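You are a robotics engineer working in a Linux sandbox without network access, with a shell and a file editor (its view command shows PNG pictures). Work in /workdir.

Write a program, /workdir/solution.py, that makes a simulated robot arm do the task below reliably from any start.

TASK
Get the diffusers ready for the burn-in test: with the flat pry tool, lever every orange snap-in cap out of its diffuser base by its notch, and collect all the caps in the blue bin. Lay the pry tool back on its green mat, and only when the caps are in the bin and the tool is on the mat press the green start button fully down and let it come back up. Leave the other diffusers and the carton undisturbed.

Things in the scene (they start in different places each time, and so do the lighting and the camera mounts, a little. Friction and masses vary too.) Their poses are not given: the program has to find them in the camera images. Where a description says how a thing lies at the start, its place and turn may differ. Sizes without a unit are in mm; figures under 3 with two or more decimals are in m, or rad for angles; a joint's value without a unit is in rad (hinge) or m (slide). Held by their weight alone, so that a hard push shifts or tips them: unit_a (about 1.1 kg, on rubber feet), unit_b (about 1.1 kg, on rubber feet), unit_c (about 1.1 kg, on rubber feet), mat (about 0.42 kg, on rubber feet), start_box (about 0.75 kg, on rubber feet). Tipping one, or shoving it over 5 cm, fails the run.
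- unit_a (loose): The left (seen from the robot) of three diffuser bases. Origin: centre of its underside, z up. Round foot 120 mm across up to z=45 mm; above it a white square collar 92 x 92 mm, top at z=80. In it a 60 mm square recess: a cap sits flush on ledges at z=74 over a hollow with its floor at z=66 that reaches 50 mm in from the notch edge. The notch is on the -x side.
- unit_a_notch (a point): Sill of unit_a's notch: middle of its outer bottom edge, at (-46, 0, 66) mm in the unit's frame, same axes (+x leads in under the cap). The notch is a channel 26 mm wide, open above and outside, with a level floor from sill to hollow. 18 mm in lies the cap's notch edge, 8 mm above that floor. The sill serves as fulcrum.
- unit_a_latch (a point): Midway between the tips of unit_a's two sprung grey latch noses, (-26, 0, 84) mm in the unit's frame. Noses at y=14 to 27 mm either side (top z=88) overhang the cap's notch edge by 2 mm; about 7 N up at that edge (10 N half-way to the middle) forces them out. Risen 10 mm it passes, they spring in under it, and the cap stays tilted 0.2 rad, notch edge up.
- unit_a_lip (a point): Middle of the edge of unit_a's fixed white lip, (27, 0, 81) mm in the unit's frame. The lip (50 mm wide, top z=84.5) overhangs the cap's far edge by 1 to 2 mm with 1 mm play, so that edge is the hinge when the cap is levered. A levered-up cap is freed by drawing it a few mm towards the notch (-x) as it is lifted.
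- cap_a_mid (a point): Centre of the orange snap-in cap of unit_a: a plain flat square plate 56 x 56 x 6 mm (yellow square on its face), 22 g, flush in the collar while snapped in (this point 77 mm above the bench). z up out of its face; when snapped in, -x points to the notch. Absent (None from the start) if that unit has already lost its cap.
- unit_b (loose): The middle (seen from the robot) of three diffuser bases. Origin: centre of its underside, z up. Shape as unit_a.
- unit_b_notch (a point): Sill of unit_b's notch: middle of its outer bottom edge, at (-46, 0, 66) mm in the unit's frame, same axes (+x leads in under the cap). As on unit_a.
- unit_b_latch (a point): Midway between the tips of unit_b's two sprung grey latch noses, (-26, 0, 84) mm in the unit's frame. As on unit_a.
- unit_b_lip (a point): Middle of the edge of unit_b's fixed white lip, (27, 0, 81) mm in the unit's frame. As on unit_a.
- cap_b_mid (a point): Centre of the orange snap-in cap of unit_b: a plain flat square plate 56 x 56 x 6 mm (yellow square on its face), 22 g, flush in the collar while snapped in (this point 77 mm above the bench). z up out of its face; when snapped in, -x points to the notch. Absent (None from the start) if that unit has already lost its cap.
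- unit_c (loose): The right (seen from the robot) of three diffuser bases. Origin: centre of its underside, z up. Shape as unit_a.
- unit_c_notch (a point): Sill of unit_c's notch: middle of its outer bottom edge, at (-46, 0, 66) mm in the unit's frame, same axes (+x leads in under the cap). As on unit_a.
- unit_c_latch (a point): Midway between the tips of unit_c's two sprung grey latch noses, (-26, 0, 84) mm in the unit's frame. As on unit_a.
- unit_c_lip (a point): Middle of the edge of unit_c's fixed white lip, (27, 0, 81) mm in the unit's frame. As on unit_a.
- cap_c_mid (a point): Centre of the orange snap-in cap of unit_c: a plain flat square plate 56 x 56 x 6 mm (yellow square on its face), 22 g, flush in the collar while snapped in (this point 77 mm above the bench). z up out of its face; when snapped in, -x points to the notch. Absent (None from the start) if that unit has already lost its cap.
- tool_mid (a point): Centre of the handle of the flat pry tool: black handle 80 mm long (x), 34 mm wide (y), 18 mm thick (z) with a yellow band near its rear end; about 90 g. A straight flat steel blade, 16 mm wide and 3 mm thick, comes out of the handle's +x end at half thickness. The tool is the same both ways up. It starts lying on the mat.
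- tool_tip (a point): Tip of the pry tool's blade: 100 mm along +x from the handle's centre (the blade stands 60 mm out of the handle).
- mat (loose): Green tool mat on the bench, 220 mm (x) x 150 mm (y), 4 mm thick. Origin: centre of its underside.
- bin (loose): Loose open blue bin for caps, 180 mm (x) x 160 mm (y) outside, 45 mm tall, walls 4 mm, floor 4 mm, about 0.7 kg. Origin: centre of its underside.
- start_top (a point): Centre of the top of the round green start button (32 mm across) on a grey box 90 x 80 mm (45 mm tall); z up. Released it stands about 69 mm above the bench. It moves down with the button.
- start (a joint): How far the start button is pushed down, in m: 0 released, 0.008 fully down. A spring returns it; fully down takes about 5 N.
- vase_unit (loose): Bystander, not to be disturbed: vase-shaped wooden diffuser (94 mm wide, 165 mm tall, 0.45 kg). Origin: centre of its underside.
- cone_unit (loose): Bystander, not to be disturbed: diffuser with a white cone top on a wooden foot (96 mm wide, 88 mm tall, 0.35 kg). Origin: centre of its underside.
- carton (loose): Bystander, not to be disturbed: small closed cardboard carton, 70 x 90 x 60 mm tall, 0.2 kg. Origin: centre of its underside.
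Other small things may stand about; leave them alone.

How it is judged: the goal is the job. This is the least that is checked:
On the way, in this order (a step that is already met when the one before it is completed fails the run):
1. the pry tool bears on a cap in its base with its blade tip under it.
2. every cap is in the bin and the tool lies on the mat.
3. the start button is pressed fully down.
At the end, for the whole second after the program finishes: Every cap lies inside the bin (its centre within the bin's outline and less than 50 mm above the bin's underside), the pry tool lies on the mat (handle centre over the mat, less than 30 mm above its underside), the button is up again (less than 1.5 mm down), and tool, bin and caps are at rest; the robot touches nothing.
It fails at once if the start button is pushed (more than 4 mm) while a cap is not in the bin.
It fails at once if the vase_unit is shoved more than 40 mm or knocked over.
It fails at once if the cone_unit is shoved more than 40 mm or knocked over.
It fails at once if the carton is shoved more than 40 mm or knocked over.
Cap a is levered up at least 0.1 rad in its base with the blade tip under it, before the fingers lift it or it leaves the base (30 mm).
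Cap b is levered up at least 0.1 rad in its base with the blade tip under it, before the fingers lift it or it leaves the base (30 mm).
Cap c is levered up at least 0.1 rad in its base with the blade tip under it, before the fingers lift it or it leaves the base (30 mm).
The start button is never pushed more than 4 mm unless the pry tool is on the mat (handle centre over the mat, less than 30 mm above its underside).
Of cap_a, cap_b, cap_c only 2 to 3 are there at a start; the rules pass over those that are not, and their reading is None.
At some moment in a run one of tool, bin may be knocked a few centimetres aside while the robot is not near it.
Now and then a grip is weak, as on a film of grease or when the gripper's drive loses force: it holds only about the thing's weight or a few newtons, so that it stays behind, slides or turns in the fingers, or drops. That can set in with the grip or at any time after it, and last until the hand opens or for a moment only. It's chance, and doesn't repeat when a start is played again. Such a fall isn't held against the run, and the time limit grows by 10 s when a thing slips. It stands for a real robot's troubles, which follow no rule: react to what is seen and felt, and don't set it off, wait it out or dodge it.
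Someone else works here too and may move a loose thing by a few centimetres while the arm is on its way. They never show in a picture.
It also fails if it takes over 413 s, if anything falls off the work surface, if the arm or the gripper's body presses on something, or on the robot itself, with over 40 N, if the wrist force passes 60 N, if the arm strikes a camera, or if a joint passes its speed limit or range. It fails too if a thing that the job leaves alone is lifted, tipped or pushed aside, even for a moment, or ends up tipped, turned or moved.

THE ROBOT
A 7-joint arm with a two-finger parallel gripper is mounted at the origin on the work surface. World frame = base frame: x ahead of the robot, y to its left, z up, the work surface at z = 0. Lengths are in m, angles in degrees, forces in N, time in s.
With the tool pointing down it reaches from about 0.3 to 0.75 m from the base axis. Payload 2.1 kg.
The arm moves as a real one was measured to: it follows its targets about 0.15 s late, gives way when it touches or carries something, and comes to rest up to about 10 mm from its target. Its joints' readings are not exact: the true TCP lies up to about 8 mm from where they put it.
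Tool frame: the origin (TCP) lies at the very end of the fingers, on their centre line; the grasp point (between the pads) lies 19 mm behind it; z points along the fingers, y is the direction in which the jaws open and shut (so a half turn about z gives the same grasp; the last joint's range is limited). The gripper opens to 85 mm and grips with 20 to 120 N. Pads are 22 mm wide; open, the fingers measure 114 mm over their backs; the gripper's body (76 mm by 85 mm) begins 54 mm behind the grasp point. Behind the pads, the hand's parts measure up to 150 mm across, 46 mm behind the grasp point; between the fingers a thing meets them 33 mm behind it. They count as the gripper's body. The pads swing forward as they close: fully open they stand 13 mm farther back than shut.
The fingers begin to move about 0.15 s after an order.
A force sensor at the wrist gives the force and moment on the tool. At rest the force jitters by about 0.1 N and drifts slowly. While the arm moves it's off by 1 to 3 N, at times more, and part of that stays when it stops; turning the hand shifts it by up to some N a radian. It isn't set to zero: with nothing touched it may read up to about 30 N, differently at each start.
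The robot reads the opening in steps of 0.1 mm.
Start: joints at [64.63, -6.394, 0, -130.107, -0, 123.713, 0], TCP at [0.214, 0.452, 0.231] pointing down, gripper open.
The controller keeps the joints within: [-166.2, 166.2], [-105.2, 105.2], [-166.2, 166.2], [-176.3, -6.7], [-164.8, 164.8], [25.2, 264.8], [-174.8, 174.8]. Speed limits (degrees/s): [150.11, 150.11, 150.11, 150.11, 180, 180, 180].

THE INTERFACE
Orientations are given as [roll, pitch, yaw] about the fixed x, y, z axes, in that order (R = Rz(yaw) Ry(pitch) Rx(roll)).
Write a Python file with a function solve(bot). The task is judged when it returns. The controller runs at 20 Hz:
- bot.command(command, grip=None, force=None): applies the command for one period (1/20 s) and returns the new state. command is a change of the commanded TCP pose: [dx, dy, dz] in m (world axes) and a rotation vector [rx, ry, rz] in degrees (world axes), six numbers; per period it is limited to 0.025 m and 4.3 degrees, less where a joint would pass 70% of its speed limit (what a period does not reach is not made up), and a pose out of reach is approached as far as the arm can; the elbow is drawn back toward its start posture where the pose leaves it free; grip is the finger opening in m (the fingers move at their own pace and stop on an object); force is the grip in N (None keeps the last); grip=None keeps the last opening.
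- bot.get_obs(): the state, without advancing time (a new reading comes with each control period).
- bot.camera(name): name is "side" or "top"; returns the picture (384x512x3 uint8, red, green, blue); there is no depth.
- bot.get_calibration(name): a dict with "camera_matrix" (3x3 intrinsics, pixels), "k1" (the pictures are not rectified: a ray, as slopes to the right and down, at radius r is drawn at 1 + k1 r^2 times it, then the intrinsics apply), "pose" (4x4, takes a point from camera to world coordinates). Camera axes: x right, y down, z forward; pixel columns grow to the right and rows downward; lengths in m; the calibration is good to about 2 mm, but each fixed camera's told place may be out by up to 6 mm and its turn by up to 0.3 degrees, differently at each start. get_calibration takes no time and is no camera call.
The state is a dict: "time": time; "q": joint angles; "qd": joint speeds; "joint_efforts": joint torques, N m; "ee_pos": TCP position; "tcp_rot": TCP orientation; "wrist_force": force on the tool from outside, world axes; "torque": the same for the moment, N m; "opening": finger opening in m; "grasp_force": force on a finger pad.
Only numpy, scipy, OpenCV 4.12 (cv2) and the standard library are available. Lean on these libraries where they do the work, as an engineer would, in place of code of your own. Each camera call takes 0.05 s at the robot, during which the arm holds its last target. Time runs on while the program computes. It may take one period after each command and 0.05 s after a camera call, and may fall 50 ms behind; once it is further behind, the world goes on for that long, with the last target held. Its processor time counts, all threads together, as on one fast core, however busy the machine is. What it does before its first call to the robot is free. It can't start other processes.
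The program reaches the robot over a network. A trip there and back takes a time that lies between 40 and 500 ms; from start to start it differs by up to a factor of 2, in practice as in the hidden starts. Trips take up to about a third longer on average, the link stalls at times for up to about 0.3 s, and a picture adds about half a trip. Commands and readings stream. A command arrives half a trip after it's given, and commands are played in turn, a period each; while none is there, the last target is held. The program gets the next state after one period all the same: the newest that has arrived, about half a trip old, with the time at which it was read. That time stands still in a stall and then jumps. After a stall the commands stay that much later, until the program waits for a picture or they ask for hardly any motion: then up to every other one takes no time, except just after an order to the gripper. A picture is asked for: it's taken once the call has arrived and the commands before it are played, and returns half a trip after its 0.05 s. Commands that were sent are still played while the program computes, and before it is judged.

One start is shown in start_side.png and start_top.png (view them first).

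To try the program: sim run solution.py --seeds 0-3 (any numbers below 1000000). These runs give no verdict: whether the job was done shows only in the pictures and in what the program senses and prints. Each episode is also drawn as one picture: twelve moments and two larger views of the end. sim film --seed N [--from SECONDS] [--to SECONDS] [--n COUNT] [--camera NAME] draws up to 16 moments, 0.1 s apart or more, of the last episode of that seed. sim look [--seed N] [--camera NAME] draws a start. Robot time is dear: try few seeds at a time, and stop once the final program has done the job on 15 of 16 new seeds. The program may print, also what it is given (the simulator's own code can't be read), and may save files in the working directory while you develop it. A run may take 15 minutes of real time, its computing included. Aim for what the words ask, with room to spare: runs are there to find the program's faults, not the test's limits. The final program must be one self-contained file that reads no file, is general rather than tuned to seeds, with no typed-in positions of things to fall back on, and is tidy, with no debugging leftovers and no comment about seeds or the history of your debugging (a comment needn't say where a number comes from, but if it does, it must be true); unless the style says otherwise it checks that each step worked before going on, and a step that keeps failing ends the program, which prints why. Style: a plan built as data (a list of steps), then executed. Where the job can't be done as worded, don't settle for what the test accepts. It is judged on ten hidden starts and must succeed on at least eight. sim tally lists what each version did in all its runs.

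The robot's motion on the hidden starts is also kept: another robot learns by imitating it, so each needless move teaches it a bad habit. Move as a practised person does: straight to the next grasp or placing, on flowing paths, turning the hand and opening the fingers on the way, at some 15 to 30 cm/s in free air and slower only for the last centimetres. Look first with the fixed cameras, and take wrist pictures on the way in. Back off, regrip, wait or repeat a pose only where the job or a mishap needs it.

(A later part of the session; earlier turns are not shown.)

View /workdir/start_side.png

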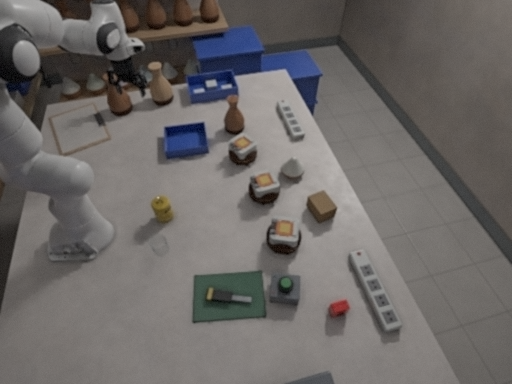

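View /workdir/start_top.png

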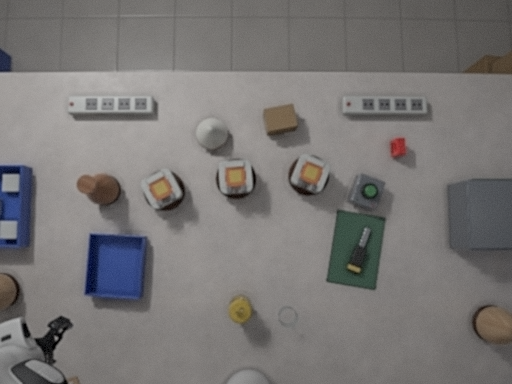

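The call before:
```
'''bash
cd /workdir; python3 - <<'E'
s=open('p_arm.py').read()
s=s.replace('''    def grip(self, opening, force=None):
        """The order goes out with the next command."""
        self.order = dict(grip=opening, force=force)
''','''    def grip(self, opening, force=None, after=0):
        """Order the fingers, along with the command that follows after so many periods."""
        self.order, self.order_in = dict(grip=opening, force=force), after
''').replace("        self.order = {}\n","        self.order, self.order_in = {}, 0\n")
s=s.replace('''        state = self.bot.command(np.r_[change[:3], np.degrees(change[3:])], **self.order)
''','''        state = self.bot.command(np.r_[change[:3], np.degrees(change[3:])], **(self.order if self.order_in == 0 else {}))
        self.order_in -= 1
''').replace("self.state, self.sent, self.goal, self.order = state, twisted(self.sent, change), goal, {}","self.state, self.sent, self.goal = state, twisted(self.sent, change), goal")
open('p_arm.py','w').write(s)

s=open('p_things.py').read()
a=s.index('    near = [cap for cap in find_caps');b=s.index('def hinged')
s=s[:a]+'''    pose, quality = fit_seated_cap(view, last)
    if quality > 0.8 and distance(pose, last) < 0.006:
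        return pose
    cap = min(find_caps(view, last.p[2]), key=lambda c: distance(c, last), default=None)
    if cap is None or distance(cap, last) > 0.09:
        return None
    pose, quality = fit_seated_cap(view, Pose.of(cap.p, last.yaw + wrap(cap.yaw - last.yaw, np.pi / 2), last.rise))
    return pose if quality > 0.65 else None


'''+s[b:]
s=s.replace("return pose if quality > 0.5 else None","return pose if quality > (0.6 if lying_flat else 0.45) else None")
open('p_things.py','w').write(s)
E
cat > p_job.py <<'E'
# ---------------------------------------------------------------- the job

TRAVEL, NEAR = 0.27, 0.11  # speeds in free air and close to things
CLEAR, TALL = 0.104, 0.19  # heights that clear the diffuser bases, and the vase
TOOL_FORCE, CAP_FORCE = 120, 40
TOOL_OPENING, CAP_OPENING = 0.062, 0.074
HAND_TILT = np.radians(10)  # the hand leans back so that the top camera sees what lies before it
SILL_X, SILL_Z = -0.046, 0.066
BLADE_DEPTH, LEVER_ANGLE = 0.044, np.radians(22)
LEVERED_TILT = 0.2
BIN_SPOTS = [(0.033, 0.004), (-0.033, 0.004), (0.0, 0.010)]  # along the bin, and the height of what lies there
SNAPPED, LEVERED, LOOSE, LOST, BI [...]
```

View /workdir/v2.png

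```text
check 5 4 3 [np.float64(-8.723618954400134), np.float64(-7.71549364654845), np.float64(1.1510713230808811)] [np.float64(0.9572267128722319), np.float64(0.9510696806142807), np.float64(0.9417079800846458)] (415.5 -418.9 14.0 | 5.2 0.0) (425.1 -406.5 4.0 | 4.9 0.0) (351.5 314.3 45.0 | -9.7 0.0)
check 6 4 3 [np.float64(-2.994032773473446), np.float64(-3.2970290732609464), np.float64(5.5898209225116124)] [np.float64(0.9414109959386302), np.float64(0.9445849915662067), np.float64(0.9353749240770318)] (444.4 336.1 14.0 | -11.1 0.0) (454.3 335.4 4.0 | -14.8 0.0) (399.0 -406.5 45.0 | -12.2 0.0)
check 10 3 2 [np.float64(6.199986920124111), np.float64(7.803689266416959)] [np.float64(0.9398383002608512), np.float64(0.9438793872603184)] (455.0 316.9 14.0 | 13.6 0.0) (457.5 322.5 4.0 | 14.2 0.0) (450.0 -406.3 45.0 | 11.3 0.0)
check 11 3 2 [np.float64(-8.769098499554744), np.float64(4.045078782375356)] [np.float64(0.9416099145591144), np.float64(0.9303788384571938)] (395.0 -370.0 14.0 | -8.4 0.0) (399.8 -354.6 4.0 | 3.9 0.0) (462.0 406.2 45.0 | -15.3 0.0)
check 12 3 2 [np.float64(-0.9788703253259841), np.float64(16.291615361039895)] [np.float64(0.947005518606985), np.float64(0.94346066262249)] (369.0 -411.1 14.0 | 7.2 0.0) (375.8 -418.5 4.0 | -0.5 0.0) (412.5 388.7 45.0 | 0.5 0.0)
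check 14 4 3 [np.float64(-15.583587828157544), np.float64(-11.441345186011773), np.float64(-6.418755737136595)] [np.float64(0.947552951961942), np.float64(0.9511100104207841), np.float64(0.9408959552034537)] (407.3 417.7 14.0 | 6.4 0.0) (416.7 423.3 4.0 | 1.9 0.0) (388.6 -369.3 45.0 | -3.1 0.0)
check 23 4 3 [np.float64(-3.385942894847011), np.float64(13.061641579591075), np.float64(0.9600748006423919)] [np.float64(0.9519160205110047), np.float64(0.9404395629705203), np.float64(0.9457757066685808)] (433.3 324.1 14.0 | 13.8 0.0) (458.8 331.7 4.0 | 1.0 0.0) (402.6 -344.7 45.0 | 1.9 0.0)
check 24 3 2 [np.float64(-15.158179347476402), np.float64(-4.910399121338571)] [np.float64(0.9385574604506333), np.float64(0.9404685073623122)] (370.0 392.6 14.0 | -23.8 0.0) (379.5 398.3 4.0 | -15.4 0.0) (454.4 -372.6 45.0 | 10.4 0.0)
check 26 3 2 [np.float64(-7.8248596631840135), np.float64(-4.29588277733244)] [np.float64(0.951181717821292), np.float64(0.9455957105247951)] (448.5 -347.5 14.0 | 0.1 0.0) (461.0 -342.2 4.0 | -10.3 0.0) (380.8 319.5 45.0 | 1.3 0.0)
check 27 3 2 [np.float64(7.370342986628233), np.float64(11.822204491451796)] [np.float64(0.9400717652171392), np.float64(0.9276968882590522)] (448.5 393.9 14.0 | -1.9 0.0) (452.2 368.2 4.0 | -16.8 0.0) (388.5 -350.4 45.0 | -12.2 0.0)
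check 30 4 3 [np.float64(1.3399620134312742), np.float64(-10.080042785848823), np.float64(11.339172211244211)] [np.float64(0.9487663272594824), np.float64(0.9494961457898796), np.float64(0.9492625089867579)] (409.6 378.5 14.0 | 4.6 0.0) (425.8 392.8 4.0 | 15.9 0.0) (387.7 -354.6 45.0 | -1.7 0.0)
check 31 3 2 [np.float64(-0.49115028796523924), np.float64(13.48577162035873)] [np.float64(0.9494892795334241), np.float64(0.9349860650237831)] (443.3 389.9 14.0 | -6.3 0.0) (469.9 385.3 4.0 | -13.9 0.0) (380.2 -372.6 45.0 | 6.5 0.0)
check 32 3 2 [np.float64(8.841812927276107), np.float64(-0.27896688397094266)] [np.float64(0.9479859596242959), np.float64(0.9467554653158818)] (373.1 -414.6 14.0 | -0.2 0.0) (375.9 -425.8 4.0 | -14.9 0.0) (393.1 321.2 45.0 | 7.0 0.0)
check 34 3 2 [np.float64(2.2953743558507727), np.float64(17.78092052694921)] [np.float64(0.9400110127218884), np.float64(0.9481514663830756)] (392.5 365.7 14.0 | 12.7 0.0) (405.6 378.7 4.0 | 10.7 0.0) (436.3 -428.7 45.0 | -8.3 0.0)
check 40 4 3 [np.float64(-14.183616135443073), np.float64(-1.4464810419144425), np.float64(-4.5341996479904685)] [np.float64(0.9409786713093352), np.float64(0.9528953539907705), np.float64(0.9404821486012721)] (370.8 -417.3 14.0 | -16.2 0.0) (390.5 -408.3 4.0 | -7.8 0.0) (366.5 357.1 45.0 | -0.6 0.0)
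check 43 4 3 [np.float64(11.344444366885499), np.float64(-9.256849341630673), np.float64(17.960303833659957)] [np.float64(0.9271289831083476), np.float64(0.9439769086423954), np.float64(0.9346444933541247)] (405.5 -376.5 14.0 | 3.9 0.0) (422.4 -378.0 4.0 | 7.6 0.0) (475.6 361.7 45.0 | 0.1 0.0)
check 51 3 2 [np.float64(11.13614513682211), np.float64(16.40786781874242)] [np.float64(0.9511034346664352), np.float64(0.9321325207095811)] (388.9 407.2 14.0 | -4.7 0.0) (396.4 387.3 4.0 | -12.7 0.0) (357.4 -413.1 45.0 | -12.2 0.0)
check 55 4 3 [np.float64(-4.4973265870663095), np.float64(13.92553271257258), np.float64(1.9153921671967402)] [np.float64(0.944306806335686), np.float64(0.9525480416196329), np.float64(0.9280623410361608)] (420.8 315.2 14.0 | -17.4 0.0) (429.6 323.8 4.0 | -11.7 0.0) (396.9 -380.7 45.0 | 0.3 0.0)
check 61 3 2 [np.float64(-0.7938220554471631), np.float64(15.111500146245675)] [np.float64(0.947575302420347), np.float64(0.9498158276020391)] (447.3 339.8 14.0 | -1.8 0.0) (469.0 354.6 4.0 | 6.0 0.0) (386.7 -411.7 45.0 | 7.3 0.0)
check 63 3 2 [np.float64(-5.0430809338836715), np.float64(7.5239256964712515)] [np.float64(0.9389153371438843), np.float64(0.9383440490498391)] (461.7 -365.2 14.0 | -11.5 0.0) (473.9 -374.4 4.0 | -1.7 0.0) (394.4 359.7 45.0 | 8.0 0.0)
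check 64 3 2 [np.float64(-16.38245320728727), np.float64(-2.4794991528898063)] [np.float64(0.9461590715395426), np.float64(0.9363876603397894)] (437.2 -355.4 14.0 | 8.2 0.0) (451.1 -371.2 4.0 | 1.3 0.0) (370.4 434.4 45.0 | 14.8 0.0)
check 65 3 2 [np.float64(12.58384914219575), np.float64(-15.36287112798661)] [np.float64(0.9528725824738122), np.float64(0.9503444808743957)] (419.4 368.7 14.0 | -6.0 0.0) (431.4 360.1 4.0 | -3.7 0.0) (459.0 -306.9 45.0 | -14.9 0.0)
check 69 4 3 [np.float64(6.9058628495418946), np.float64(3.5385359812445114), np.float64(7.605656279148643)] [np.float64(0.9345434204572479), np.float64(0.9406535234050741), np.float64(0.9457470285101455)] (440.2 -413.7 14.0 | -25.1 0.0) (448.5 -391.7 4.0 | -11.8 0.0) (413.0 382.1 45.0 | -7.4 0.0)
check 72 4 3 [np.float64(-9.633338663762757), np.float64(-6.5137517487508765), np.float64(-5.095637794953687)] [np.float64(0.9281044874759002), np.float64(0.9427289816521291), np.float64(0.9292248612201098)] (403.7 382.0 14.0 | 19.0 0.0) (403.0 404.5 4.0 | 14.3 0.0) (435.3 -393.7 45.0 | -12.4 0.0)
check 73 3 2 [np.float64(-11.983218784912523), np.float64(-7.3834372218489195)] [np.float64(0.9422858751873119), np.float64(0.9368003947704882)] (453.9 -403.3 14.0 | -0.1 0.0) (457.4 -398.7 4.0 | 5.2 0.0) (379.1 354.1 45.0 | 14.0 0.0)
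check 84 3 2 [np.float64(7.364246456724788), np.float64(3.8913431635279694)] [np.float64(0.9470191091007594), np.float64(0.9443108647159271)] (434.6 -408.9 14.0 | -6.1 0.0) (449.9 -430.9 4.0 | -6.1 0.0) (380.0 307.8 45.0 | 5.5 0.0)
check 85 4 3 [np.float64(-13.209297186210607), np.float64(17.62413390532779), np.float64(14.824373405163087)] [np.float64(0.9428864189284463), np.float64(0.9384366968659942), np.float64(0.9357802752520471)] (373.7 399.4 14.0 | 6.1 0.0) (385.7 406.6 4.0 | -2.3 0.0) (375.8 -397.4 45.0 | -25.8 0.0)
check 88 4 3 [np.float64(6.910616516773515), np.float64(1.9880938311930918), np.float64(10.352826207755887)] [np.float64(0.9428837770745552), np.float64(0.9442901477962503), np.float64(0.9435547828808646)] (431.6 359.8 14.0 | -24.5 0.0) (445.3 365.1 4.0 | -14.9 0.0) (381.7 -413.4 45.0 | 11.0 0.0)
check 91 3 2 [np.float64(11.252062410618716), np.float64(8.418803575206187)] [np.float64(0.9536258058583348), np.float64(0.9383362394283448)] (473.3 -371.1 14.0 | 9.2 0.0) (476.0 -367.9 4.0 | 6.0 0.0) (454.1 354.2 45.0 | 4.1 0.0)
check 95 4 3 [np.float64(-15.979747160157947), np.float64(8.248372219562158), np.float64(-10.103243846225249)] [np.float64(0.9544794822299116), np.float64(0.9497226467845988), np.float64(0.9393723240302172)] (385.6 415.5 14.0 | -12.8 0.0) (391.3 409.6 4.0 | -10.3 0.0) (427.3 -348.0 45.0 | -15.7 0.0)
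check 101 3 2 [np.float64(-9.054231097280264), np.float64(-7.114429988301806)] [np.float64(0.9520431067394145), np.float64(0.9448074366879173)] (420.1 -339.8 14.0 | -19.8 0.0) (426.6 -356.4 4.0 | -16.0 0.0) (493.8 332.0 45.0 | -19.8 0.0)
check 103 4 3 [np.float64(14.288384205541137), np.float64(14.986542841522255), np.float64(9.288832157191289)] [np.float64(0.9485796071730138), np.float64(0.9452446305466284), np.float64(0.9413881320340961)] (365.0 390.4 14.0 | -22.9 0.0) (380.0 379.8 4.0 | -14.2 0.0) (368.3 -431.4 45.0 | -19.9 0.0)
check 104 4 3 [np.float64(-0.9866723389661086), np.float64(-0.9600227973651342), np.float64(-5.125951240048268)] [np.float64(0.9453289363618406), np.float64(0.9569356418607189), np.float64(0.9477656783137836)] (447.4 -408.4 14.0 | -11.3 0.0) (450.9 -418.6 4.0 | -1.6 0.0) (367.9 370.0 45.0 | 26.0 0.0)
[  0.528 -22.459] [ 0.715 23.283]
```

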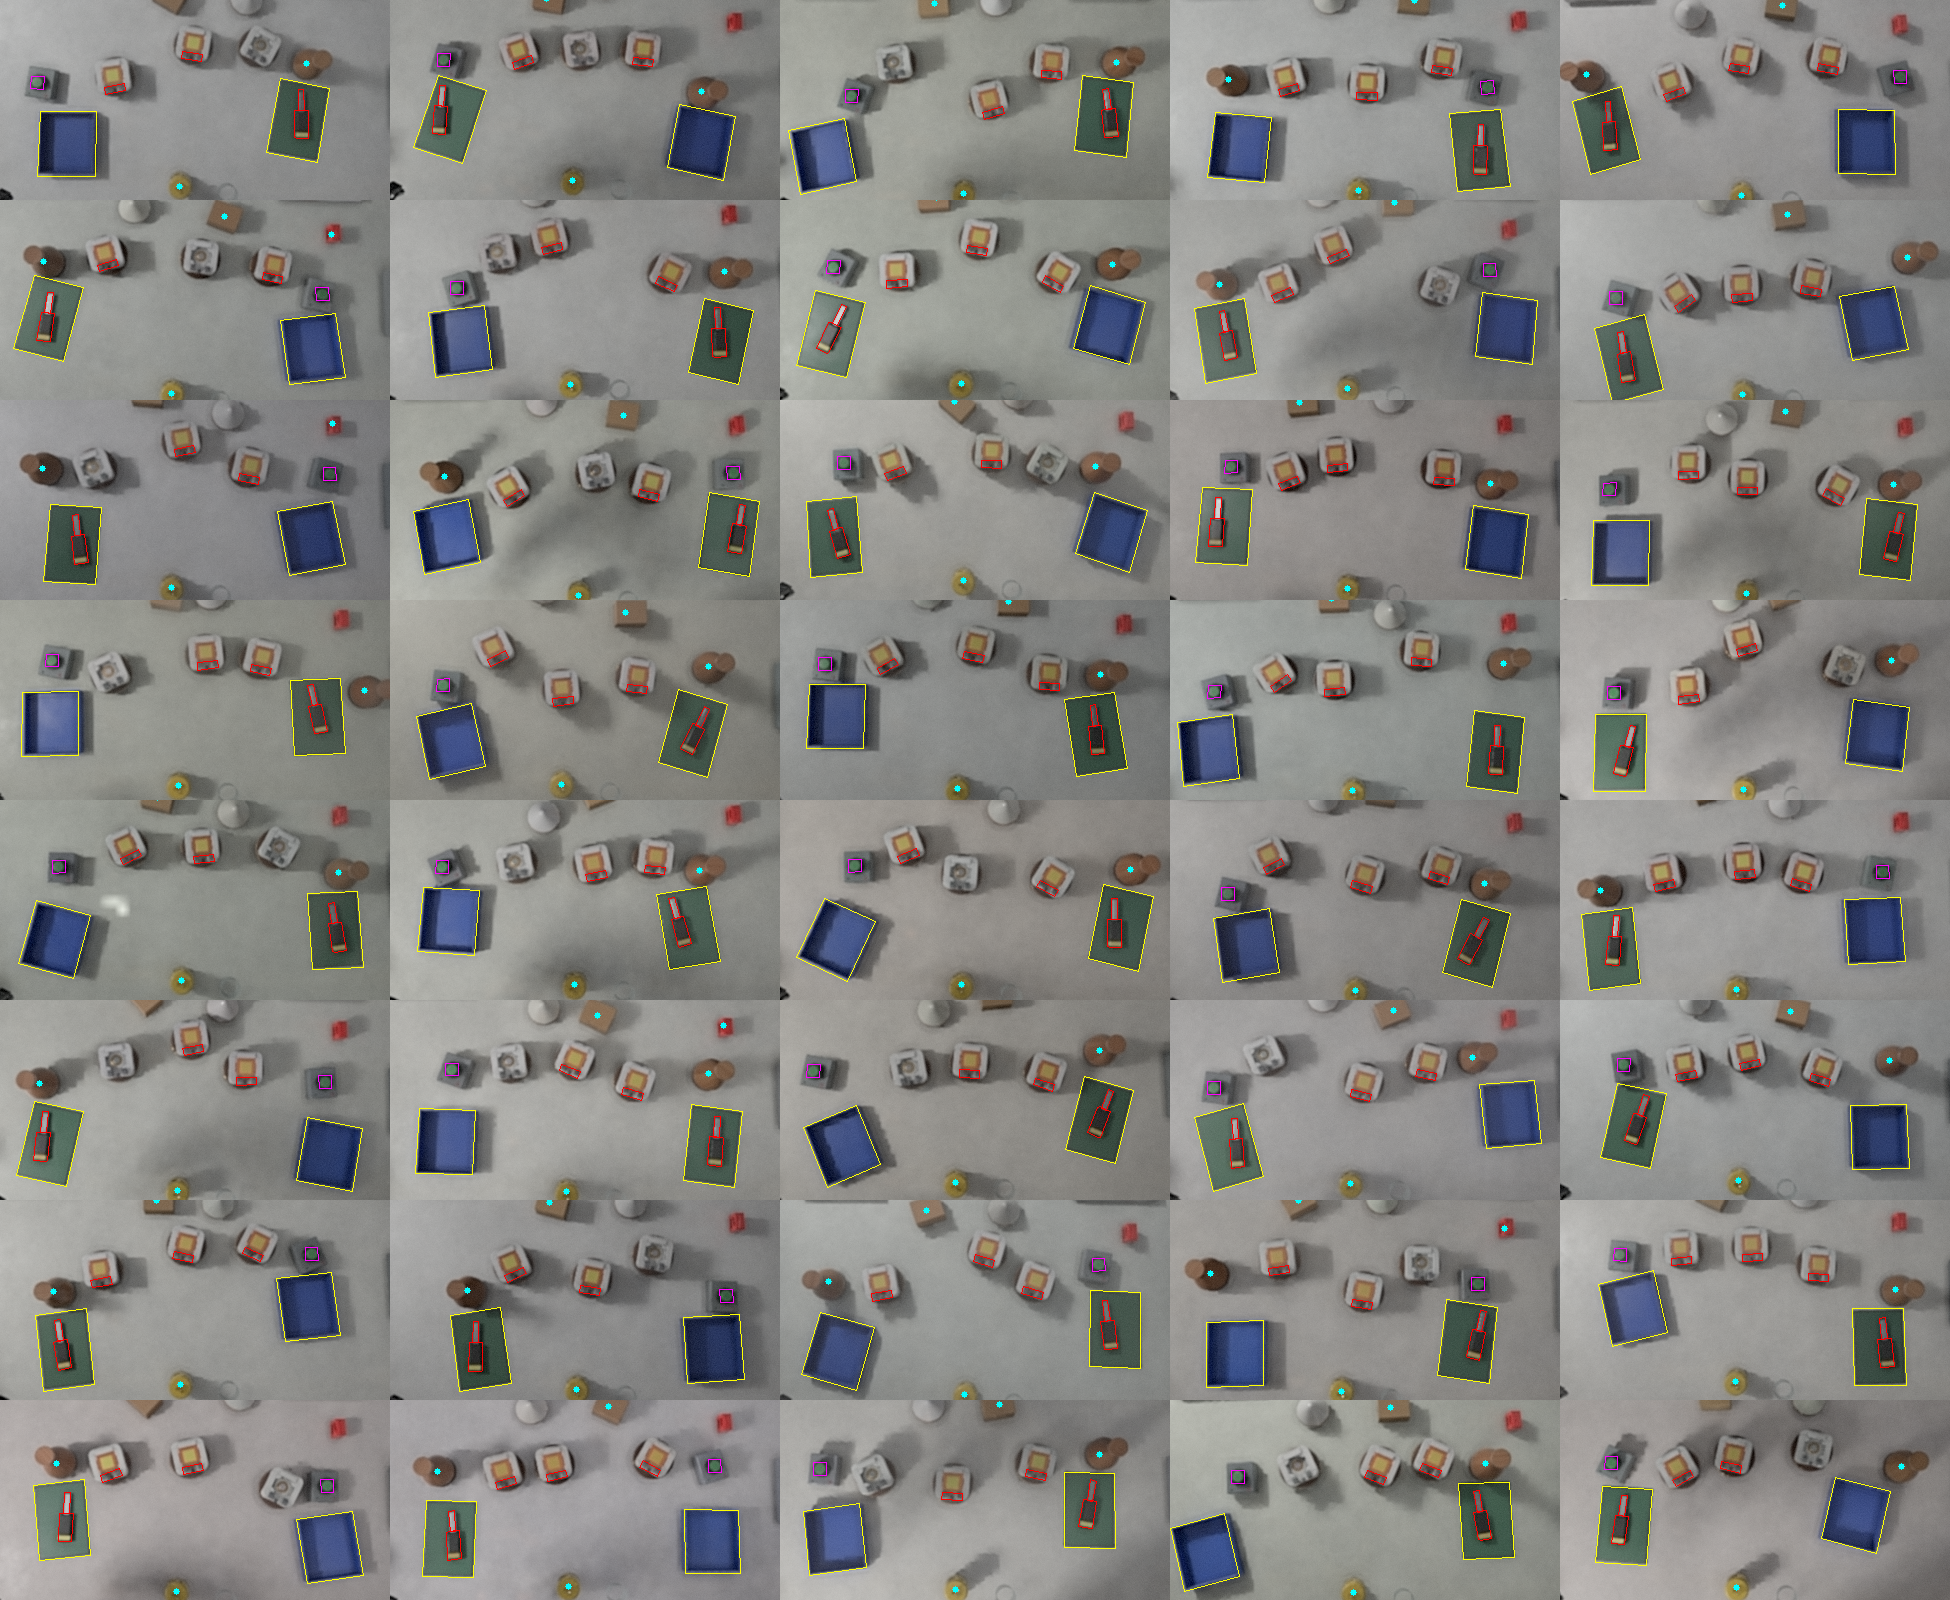

